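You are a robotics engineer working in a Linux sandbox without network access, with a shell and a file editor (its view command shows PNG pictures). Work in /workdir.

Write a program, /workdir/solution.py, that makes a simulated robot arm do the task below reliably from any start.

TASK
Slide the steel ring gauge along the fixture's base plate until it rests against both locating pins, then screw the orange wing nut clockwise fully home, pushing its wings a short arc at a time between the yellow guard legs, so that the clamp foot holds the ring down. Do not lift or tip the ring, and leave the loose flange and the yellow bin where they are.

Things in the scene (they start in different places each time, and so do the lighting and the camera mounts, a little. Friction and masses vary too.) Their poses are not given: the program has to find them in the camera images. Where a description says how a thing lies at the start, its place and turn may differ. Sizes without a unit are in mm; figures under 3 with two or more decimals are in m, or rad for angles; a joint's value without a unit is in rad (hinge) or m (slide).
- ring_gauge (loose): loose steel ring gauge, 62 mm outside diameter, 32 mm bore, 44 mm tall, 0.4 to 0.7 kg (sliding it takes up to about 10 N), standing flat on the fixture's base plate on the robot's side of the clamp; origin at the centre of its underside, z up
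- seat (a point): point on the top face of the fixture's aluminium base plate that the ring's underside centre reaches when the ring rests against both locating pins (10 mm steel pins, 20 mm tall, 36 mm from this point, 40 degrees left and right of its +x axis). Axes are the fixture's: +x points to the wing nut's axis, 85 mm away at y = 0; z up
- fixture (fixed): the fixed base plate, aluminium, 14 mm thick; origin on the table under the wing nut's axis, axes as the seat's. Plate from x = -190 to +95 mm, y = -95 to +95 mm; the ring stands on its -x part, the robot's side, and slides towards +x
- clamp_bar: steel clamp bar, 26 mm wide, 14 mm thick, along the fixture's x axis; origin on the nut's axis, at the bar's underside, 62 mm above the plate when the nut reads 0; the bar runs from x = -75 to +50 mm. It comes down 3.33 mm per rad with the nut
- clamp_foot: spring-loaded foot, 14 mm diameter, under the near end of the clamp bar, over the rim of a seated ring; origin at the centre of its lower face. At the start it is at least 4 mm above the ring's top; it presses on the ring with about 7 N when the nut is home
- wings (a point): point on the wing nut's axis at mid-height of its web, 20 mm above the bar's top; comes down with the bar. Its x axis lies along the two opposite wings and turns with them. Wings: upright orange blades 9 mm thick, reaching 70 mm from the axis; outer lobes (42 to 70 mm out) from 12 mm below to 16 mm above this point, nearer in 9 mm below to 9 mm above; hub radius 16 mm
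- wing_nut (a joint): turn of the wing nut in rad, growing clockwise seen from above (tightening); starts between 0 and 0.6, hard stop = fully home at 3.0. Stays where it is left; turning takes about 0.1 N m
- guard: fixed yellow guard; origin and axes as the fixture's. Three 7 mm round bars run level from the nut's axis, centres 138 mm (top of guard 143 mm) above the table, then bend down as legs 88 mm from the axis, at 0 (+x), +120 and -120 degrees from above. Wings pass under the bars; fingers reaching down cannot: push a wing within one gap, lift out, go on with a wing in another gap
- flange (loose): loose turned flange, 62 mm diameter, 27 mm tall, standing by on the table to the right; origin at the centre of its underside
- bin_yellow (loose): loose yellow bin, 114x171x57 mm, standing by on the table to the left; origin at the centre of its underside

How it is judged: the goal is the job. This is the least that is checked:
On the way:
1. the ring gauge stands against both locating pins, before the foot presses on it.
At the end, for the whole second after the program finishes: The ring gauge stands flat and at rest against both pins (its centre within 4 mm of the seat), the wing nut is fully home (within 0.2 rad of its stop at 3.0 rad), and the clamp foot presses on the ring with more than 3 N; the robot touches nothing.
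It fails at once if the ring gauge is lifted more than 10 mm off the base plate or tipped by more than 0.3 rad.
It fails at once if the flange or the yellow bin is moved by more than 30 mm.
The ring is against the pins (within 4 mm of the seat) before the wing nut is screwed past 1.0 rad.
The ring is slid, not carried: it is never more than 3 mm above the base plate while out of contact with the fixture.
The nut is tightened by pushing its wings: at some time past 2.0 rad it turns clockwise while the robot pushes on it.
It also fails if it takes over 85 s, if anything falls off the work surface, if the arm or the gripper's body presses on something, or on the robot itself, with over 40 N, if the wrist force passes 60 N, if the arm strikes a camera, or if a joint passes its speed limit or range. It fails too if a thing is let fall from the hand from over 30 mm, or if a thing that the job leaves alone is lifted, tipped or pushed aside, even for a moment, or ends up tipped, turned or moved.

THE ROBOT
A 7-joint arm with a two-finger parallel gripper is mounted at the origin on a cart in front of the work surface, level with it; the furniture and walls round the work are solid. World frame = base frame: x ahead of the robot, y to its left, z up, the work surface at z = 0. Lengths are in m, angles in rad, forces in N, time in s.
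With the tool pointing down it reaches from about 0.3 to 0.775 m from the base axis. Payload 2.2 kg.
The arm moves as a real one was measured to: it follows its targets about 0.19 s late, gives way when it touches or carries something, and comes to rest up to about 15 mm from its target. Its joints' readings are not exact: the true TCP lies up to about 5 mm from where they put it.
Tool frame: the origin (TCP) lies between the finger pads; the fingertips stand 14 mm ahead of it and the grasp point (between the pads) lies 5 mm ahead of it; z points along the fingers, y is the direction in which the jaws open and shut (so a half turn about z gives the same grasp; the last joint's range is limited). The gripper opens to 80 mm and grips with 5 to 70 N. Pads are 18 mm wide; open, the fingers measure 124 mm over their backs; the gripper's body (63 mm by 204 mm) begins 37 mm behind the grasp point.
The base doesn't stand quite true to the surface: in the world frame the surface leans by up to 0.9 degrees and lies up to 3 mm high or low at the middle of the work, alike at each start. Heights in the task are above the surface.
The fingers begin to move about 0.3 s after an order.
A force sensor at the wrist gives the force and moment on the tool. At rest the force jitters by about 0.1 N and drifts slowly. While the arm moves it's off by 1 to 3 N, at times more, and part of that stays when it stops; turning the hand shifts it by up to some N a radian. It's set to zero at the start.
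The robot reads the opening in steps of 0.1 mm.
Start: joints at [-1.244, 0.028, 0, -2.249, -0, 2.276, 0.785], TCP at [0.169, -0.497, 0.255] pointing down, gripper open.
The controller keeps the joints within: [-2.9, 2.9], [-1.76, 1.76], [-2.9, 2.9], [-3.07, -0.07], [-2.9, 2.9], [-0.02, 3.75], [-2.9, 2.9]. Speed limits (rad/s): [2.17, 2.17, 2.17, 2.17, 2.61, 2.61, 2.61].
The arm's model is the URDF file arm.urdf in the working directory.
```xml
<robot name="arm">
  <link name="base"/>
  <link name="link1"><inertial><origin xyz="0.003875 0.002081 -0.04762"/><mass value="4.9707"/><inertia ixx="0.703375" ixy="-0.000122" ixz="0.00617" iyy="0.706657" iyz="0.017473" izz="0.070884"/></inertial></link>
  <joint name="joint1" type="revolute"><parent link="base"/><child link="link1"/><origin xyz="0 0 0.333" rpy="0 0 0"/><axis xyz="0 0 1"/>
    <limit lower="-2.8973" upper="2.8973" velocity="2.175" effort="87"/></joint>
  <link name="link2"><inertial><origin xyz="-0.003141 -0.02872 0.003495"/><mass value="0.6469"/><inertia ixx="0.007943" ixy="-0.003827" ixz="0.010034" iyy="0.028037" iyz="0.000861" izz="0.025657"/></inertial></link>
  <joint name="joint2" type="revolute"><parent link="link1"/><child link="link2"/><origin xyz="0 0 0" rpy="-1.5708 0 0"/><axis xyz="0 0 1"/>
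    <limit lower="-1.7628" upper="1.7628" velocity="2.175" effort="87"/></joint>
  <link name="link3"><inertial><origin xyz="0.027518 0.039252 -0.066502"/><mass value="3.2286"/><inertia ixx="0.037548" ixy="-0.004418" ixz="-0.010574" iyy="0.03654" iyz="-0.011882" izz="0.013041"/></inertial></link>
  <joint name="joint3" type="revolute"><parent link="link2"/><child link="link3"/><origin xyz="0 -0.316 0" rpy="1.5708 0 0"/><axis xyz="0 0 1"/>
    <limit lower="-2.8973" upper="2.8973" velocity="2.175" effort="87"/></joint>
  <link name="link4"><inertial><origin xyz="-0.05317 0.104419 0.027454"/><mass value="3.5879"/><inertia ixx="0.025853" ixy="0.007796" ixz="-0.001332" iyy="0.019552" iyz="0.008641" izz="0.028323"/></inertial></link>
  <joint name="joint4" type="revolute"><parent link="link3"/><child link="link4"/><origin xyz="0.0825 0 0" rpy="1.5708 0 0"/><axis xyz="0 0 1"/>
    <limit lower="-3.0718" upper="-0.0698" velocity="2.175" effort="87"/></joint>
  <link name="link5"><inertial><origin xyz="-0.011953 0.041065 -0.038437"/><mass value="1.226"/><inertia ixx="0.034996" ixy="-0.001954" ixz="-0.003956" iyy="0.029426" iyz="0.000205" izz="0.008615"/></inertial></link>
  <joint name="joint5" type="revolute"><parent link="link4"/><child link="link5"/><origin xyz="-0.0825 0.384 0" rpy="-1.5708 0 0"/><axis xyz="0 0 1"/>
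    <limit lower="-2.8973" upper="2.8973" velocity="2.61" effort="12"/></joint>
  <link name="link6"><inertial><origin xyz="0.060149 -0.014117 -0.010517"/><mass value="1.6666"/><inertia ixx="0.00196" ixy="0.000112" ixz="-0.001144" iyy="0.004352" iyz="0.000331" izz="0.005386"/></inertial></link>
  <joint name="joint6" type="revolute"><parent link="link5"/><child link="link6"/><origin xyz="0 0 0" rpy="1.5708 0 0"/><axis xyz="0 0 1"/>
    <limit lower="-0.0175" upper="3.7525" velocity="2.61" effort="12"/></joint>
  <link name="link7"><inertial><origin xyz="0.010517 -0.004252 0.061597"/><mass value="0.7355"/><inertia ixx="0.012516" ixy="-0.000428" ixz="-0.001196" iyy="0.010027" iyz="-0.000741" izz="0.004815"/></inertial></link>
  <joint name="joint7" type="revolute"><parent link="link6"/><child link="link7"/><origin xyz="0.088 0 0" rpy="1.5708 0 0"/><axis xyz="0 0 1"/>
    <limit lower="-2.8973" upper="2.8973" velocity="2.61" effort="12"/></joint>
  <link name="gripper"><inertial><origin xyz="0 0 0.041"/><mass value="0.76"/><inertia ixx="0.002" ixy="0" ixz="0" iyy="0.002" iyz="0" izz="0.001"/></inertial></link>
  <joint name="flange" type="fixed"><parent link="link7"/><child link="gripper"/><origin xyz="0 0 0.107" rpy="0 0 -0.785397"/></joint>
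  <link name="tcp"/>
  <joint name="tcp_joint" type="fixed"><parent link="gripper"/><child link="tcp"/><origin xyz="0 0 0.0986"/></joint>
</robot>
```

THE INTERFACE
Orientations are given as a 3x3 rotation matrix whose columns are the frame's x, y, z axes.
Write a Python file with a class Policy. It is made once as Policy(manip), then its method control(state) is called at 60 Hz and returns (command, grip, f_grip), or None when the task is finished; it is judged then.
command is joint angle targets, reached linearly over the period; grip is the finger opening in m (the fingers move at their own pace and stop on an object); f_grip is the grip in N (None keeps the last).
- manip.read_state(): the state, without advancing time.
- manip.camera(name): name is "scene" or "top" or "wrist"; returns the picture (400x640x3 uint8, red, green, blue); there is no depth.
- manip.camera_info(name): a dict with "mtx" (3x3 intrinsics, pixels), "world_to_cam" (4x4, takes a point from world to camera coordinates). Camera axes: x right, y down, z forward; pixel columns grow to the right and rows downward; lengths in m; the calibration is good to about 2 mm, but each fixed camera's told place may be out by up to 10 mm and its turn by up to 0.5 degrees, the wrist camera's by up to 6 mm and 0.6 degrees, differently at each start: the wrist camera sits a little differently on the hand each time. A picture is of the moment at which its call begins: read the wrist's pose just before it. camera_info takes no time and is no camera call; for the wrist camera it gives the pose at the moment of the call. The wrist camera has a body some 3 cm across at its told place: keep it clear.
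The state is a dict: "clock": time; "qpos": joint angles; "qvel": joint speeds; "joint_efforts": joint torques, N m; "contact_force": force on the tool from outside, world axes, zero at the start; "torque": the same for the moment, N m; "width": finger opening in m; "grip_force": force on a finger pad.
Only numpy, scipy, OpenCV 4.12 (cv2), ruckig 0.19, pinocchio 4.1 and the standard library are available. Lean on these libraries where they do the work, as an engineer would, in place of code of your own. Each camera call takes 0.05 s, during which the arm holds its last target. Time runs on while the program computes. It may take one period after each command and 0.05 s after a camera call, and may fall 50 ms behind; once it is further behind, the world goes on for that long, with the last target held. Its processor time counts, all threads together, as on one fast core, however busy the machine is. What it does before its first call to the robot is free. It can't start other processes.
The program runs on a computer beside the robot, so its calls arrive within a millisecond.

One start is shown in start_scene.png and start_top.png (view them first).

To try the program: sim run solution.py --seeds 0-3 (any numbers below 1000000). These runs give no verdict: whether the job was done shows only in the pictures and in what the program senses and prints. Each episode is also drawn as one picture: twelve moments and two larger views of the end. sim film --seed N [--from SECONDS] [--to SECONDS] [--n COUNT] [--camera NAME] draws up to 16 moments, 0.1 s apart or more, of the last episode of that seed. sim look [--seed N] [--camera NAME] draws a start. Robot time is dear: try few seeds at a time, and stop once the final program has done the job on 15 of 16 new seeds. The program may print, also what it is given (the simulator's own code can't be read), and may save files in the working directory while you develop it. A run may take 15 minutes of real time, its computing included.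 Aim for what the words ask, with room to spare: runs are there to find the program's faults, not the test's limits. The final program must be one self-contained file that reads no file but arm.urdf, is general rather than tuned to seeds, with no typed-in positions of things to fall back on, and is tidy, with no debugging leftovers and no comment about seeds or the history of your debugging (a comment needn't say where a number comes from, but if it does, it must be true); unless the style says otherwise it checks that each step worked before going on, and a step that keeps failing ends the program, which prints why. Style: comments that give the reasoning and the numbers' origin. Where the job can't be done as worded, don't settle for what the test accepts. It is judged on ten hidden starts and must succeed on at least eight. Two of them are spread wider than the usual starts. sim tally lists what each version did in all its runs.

View /workdir/start_scene.png

View /workdir/start_top.png

```bash
cd /workdir; ls -la; sim --help; sim run --help; sim look --help; sim film --help; nproc; python3 -c "import cv2,pinocchio,ruckig,scipy;print('ok')"
```

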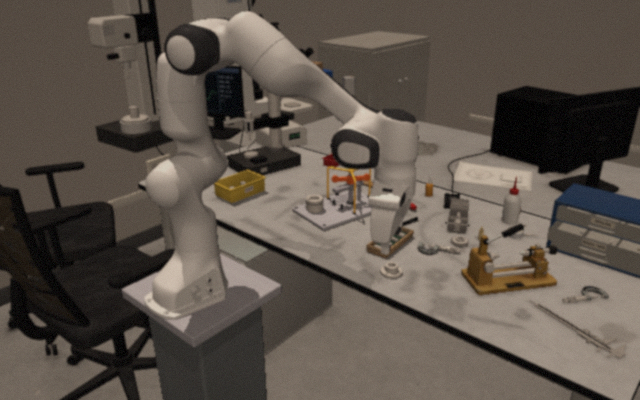

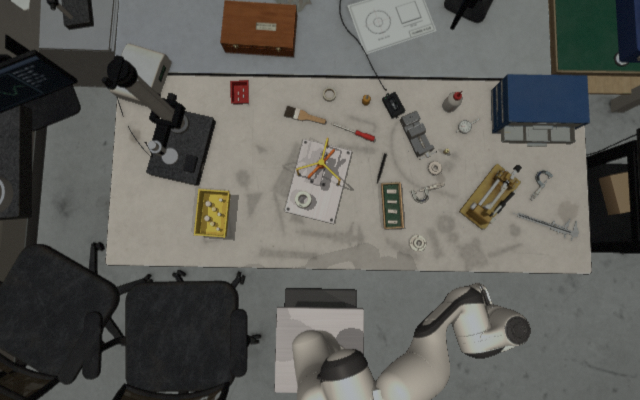

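```text
total 768
drwxr-xr-x  3 agent agent   4096 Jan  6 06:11 .
drwxr-xr-x 23 root  root    4096 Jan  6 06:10 ..
-rw-r--r--  1 agent agent   3571 Jan  1  1970 arm.urdf
drwxr-xr-x  2 agent agent   4096 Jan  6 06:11 pics
-rw-r--r--  1 agent agent 428675 Jan  1  1970 start_scene.png
-rw-r--r--  1 agent agent 338324 Jan  1  1970 start_top.png
usage: sim [-h] {run,look,film,tally} ...

positional arguments:
  {run,look,film,tally}

options:
  -h, --help            show this help message and exit
usage: sim run [-h] [--seeds SEEDS] [--film] program

positional arguments:
  program

options:
  -h, --help     show this help message and exit
  --seeds SEEDS
  --film
usage: sim look [-h] [--seed SEED] [--camera CAMERA]

options:
  -h, --help       show this help message and exit
  --seed SEED
  --camera CAMERA
usage: sim film [-h] [--seed SEED] [--from START] [--to STOP] [--n N]
                [--camera CAMERA]

options:
  -h, --help       show this help message and exit
  --seed SEED
  --from START
  --to STOP
  --n N
  --camera CAMERA
4
ok
```

```bash
cd /workdir; ls pics; for s in 0 1 2 3 4 5; do sim look --seed $s --camera top; done; sim look --seed 0 --camera wrist; sim tally; ls pics
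```

```text
picture: /workdir/pics/look_1.png
picture: /workdir/pics/look_2.png
picture: /workdir/pics/look_3.png
picture: /workdir/pics/look_4.png
picture: /workdir/pics/look_5.png
picture: /workdir/pics/look_6.png
picture: /workdir/pics/look_7.png
no runs yet
look_1.png
look_2.png
look_3.png
look_4.png
look_5.png
look_6.png
look_7.png
```

```bash
cd /workdir; python3 -c "
import cv2,numpy as np
ims=[cv2.imread(f'pics/look_{i}.png') for i in range(1,7)]
print(ims[0].shape)
c=[cv2.resize(i[70:290,180:470],None,fx=2,fy=2,interpolation=cv2.INTER_CUBIC) for i in ims]
cv2.imwrite('m.png',np.vstack([np.hstack(c[:3]),np.hstack(c[3:])]))"
```

View /workdir/m.png

View /workdir/pics/look_7.png

```text
(400, 640, 3)
```

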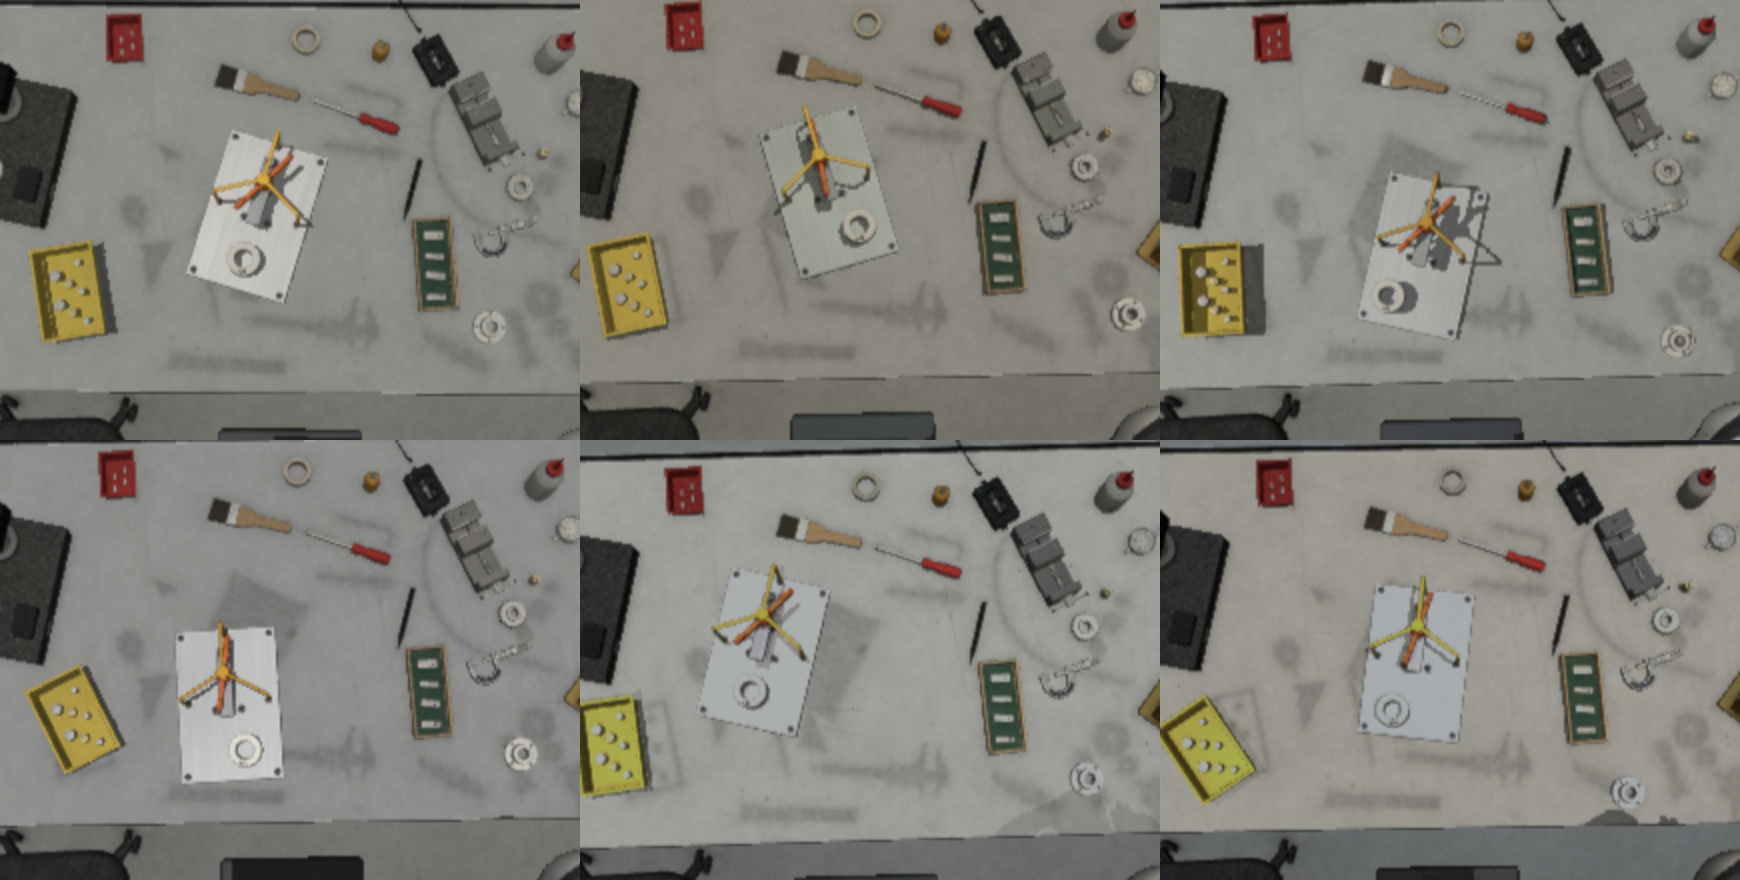

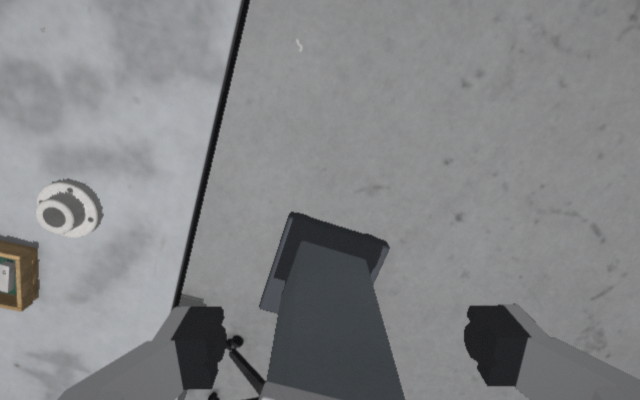

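```bash
cd /workdir; mkdir -p dev; cat > dev/p0.py <<'E'
import numpy as np, pinocchio as pin, pickle, cv2
np.set_printoptions(precision=4,suppress=True)
class Policy:
    def __init__(s,m):
        s.m=m; mod=pin.buildModelFromUrdf('arm.urdf'); d=mod.createData()
        st=m.read_state(); print(st)
        pin.framesForwardKinematics(mod,d,np.array(st['qpos'])[:7]); T=d.oMf[mod.getFrameId('tcp')].homogeneous
        print(T)
        o={}
        for c in ['scene','top','wrist']:
            i=m.camera_info(c); print(c,i['mtx'],np.linalg.inv(i['world_to_cam']),sep='\n'); o[c]=(i,m.camera(c))
        print(np.linalg.inv(T)@np.linalg.inv(i['world_to_cam']))
        pickle.dump(o,open('dev/p0.pkl','wb'))
    def control(s,st): return None
E
sim run dev/p0.py --seeds 0; ls dev
```

```text
seed 0: ran (1.45 s)
  peaks (forces smoothed over 0.04 s; joint_speed as a share of its limit): {'wrist_N': 0.06, 'joint_speed': 0.0}
  printed:
    {'clock': 0.0, 'qpos': array([-1.2441,  0.0268,  0.0003, -2.2481, -0.    ,  2.2765,  0.7854]), 'qvel': array([-0.0016, -0.0002, -0.0014, -0.0002,  0.0009,  0.0034,  0.0001]), 'joint_efforts': array([ -0.2776, -28.8448,  -0.2373,  20.7394,   0.482 ,   2.2128,
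             0.0472]), 'contact_force': array([0., 0., 0.]), 'torque': array([-0.0037, -0.0024, -0.0056]), 'grip_force': 0.0, 'width': 0.080512}
    [[ 0.3212 -0.947   0.0005  0.1687]
     [-0.947  -0.3212 -0.0015 -0.4975]
     [ 0.0016 -0.     -1.      0.2555]
     [ 0.      0.      0.      1.    ]]
    scene
    [[535.965    0.     324.67  ]
     [  0.     535.965  196.3245]
     [  0.       0.       1.    ]]
    [[ 0.6473 -0.3256  0.6892 -0.7088]
     [-0.7617 -0.2423  0.6009 -1.0781]
     [-0.0286 -0.9139 -0.4049  0.8131]
     [ 0.      0.      0.      1.    ]]
    top
    [[456.5067   0.     321.4694]
     [  0.     456.5067 198.2592]
     [  0.       0.       1.    ]]
    [[-0.0002 -0.9947  0.1032  0.3704]
     [-1.      0.0002  0.0003  0.0192]
     [-0.0003 -0.1032 -0.9947  1.6989]
     [ 0.      0.      0.      1.    ]]
    wrist
    [[328.289    0.     319.3302]
     [  0.     328.289  201.9352]
     [  0.       0.       1.    ]]
    [[-0.9466 -0.3048 -0.1053  0.1972]
     [-0.3225  0.8953  0.3072 -0.5621]
     [ 0.0007  0.3248 -0.9458  0.3329]
     [ 0.      0.      0.      1.    ]]
    [[ 0.0014 -0.9453 -0.3262  0.0704]
     [ 1.      0.0011  0.0011 -0.0062]
     [-0.0007 -0.3262  0.9453 -0.0773]
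     [ 0.      0.      0.      1.    ]]
1 run
p0.pkl
p0.py
```

```bash
cd /workdir; cat > dev/p1.py <<'E'
import numpy as np, pinocchio as pin, pickle, cv2, time
from scipy.spatial.transform import Rotation as Ro
np.set_printoptions(precision=4,suppress=True)
def down(yaw,tilt=0):
    return Ro.from_euler('z',yaw).as_matrix()@Ro.from_euler('y',-tilt).as_matrix()@np.diag([1.,-1,-1])
class Policy:
    def __init__(s,m):
        s.m=m; s.mod=pin.buildModelFromUrdf('arm.urdf'); s.d=s.mod.createData(); s.f=s.mod.getFrameId('tcp')
        s.st=m.read_state(); s.q=np.array(s.st['qpos']); s.g=0.08; s.log=[]; s.views=[]; s.gen=s.run()
    def fk(s,q):
        pin.framesForwardKinematics(s.mod,s.d,q); return s.d.oMf[s.f].homogeneous.copy()
    def ik(s,p,R,q):
        q=q.copy()
        for i in range(100):
            T=s.fk(q); e=np.r_[p-T[:3,3],pin.log3(R@T[:3,:3].T)]
            J=pin.computeFrameJacobian(s.mod,s.d,q,s.f,pin.LOCAL_WORLD_ALIGNED); J[:,2]=0
            dq=J.T@np.linalg.solve(J@J.T+1e-4*np.eye(6),e); q+=dq*min(1,.3/max(1e-9,abs(dq).max()))
            if abs(e).max()<1e-6: break
        return q
    def mv(s,q1,T,w=.8):
        q0=s.q.copy(); n=int(T*60)
        for i in range(1,n+1):
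            u=i/n; s.q=q0+(q1-q0)*(10*u**3-15*u**4+6*u**5); yield
        for i in range(int(w*60)): yield
    def snap(s):
        st=s.m.read_state(); i=s.m.camera_info('wrist'); im=s.m.camera('wrist')
        s.views.append(dict(q=st['qpos'],T=s.fk(st['qpos']),info=i,im=im,w=st['width']))
        print('err',(s.fk(st['qpos'])-s.fk(s.q))[:3,3],st['qpos']-s.q,st['contact_force'])
    def run(s):
        im=s.m.camera('top'); i=s.m.camera_info('top'); s.top=(im,i)
        h=cv2.cvtColor(im,cv2.COLOR_RGB2HSV); m=((h[...,0]>8)&(h[...,0]<36)&(h[...,1]>120)&(h[...,2]>100)).astype(np.uint8)
        m[:125]=0;m[240:]=0;m[:,:260]=0;m[:,370:]=0
        v,u=np.nonzero(m); C=np.linalg.inv(i['world_to_cam']); r=C[:3,:3]@np.linalg.inv(i['mtx'])@[np.median(u),np.median(v),1]
        c=C[:3,3]+r*(0.138-C[2,3])/r[2]; print(c)
        s.snap()
        yield from s.mv(s.ik(np.r_[c[0]-.12,c[1],.27],down(0),s.q),2.5); s.snap()
        yield from s.mv(s.ik(np.r_[c[0]-.10,c[1],.20],down(0),s.q),1); s.snap()
        yield from s.mv(s.ik(np.r_[c[0]-.06,c[1]+.02,.20],down(1.5),s.q),1.6); s.snap()
        yield from s.mv(s.ik(np.r_[c[0]-.06,c[1]-.02,.20],down(-1.5),s.q),2.8); s.snap()
        s.g=0.0
        yield from s.mv(s.ik(np.r_[c[0]-.06,c[1],.20],down(0),s.q),1.6); s.snap()
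        s.g=0.04
        yield from s.mv(s.ik(np.r_[c[0]-.17,c[1],.13],down(0,.6),s.q),1.6); s.snap()
        # small steps and slow ramps
        for d,T in [((-.02,0,0),.05),((.02,0,0),2),((0,.02,0),.05),((0,-.02,0),2),((0,0,.02),.05),((0,0,-.02),2)]:
            X=s.fk(s.q); yield from s.mv(s.ik(X[:3,3]+d,X[:3,:3],s.q),T)
        pickle.dump((s.top,s.views,s.log),open('dev/p1_%d.pkl'%(c[0]*1000),'wb'))
    def control(s,st):
        s.st=st
        try: next(s.gen)
        except StopIteration: return None
        s.log.append((dict(st),s.q.copy()))
        return s.q,s.g,20
E
sim run dev/p1.py --seeds 0; ls dev
```

```text
seed 0: ran (28.55 s)
  peaks (forces smoothed over 0.04 s; joint_speed as a share of its limit): {'wrist_N': 2.0, 'joint_speed': 0.89}
  printed:
    [0.6622 0.0455 0.138 ]
    err [-0. -0.  0.] [-0.  0. -0.  0.  0.  0. -0.] [ 0.0413 -0.0171  0.0077]
    err [-0.     -0.0009 -0.0006] [-0.0143 -0.0087  0.0126 -0.018   0.      0.0296 -0.0031] [-1.3866 -0.5581 -0.248 ]
    err [-0.0031 -0.0005  0.0008] [-0.0114 -0.0059  0.0106 -0.0037  0.0001 -0.0116 -0.0002] [-1.9046 -0.7959 -0.2944]
    err [-0.0003 -0.0004  0.0006] [-0.0115 -0.0103  0.0106 -0.0197  0.0001  0.0308  0.0144] [-1.0733 -2.4682 -0.2751]
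    err [0.0015 0.0012 0.0001] [ 0.0035 -0.0024 -0.0016 -0.0075  0.0001  0.021  -0.0115] [ 0.1226  0.1352 -0.0104]
    err [ 0.0005 -0.0018  0.0001] [-0.0035 -0.0055  0.0003 -0.0122  0.0001  0.0227  0.0133] [-2.0581 -0.7863 -0.0771]
    err [ 0.0067 -0.0013 -0.0054] [-0.0002  0.0228 -0.0019  0.0149  0.0186 -0.0168 -0.5677] [-1.5701 -0.9814 -1.0175]
seed 0 drawn, picture: /workdir/pics/film_2_0.png
1 run
p0.pkl
p0.py
p1.py
p1_662.pkl
```

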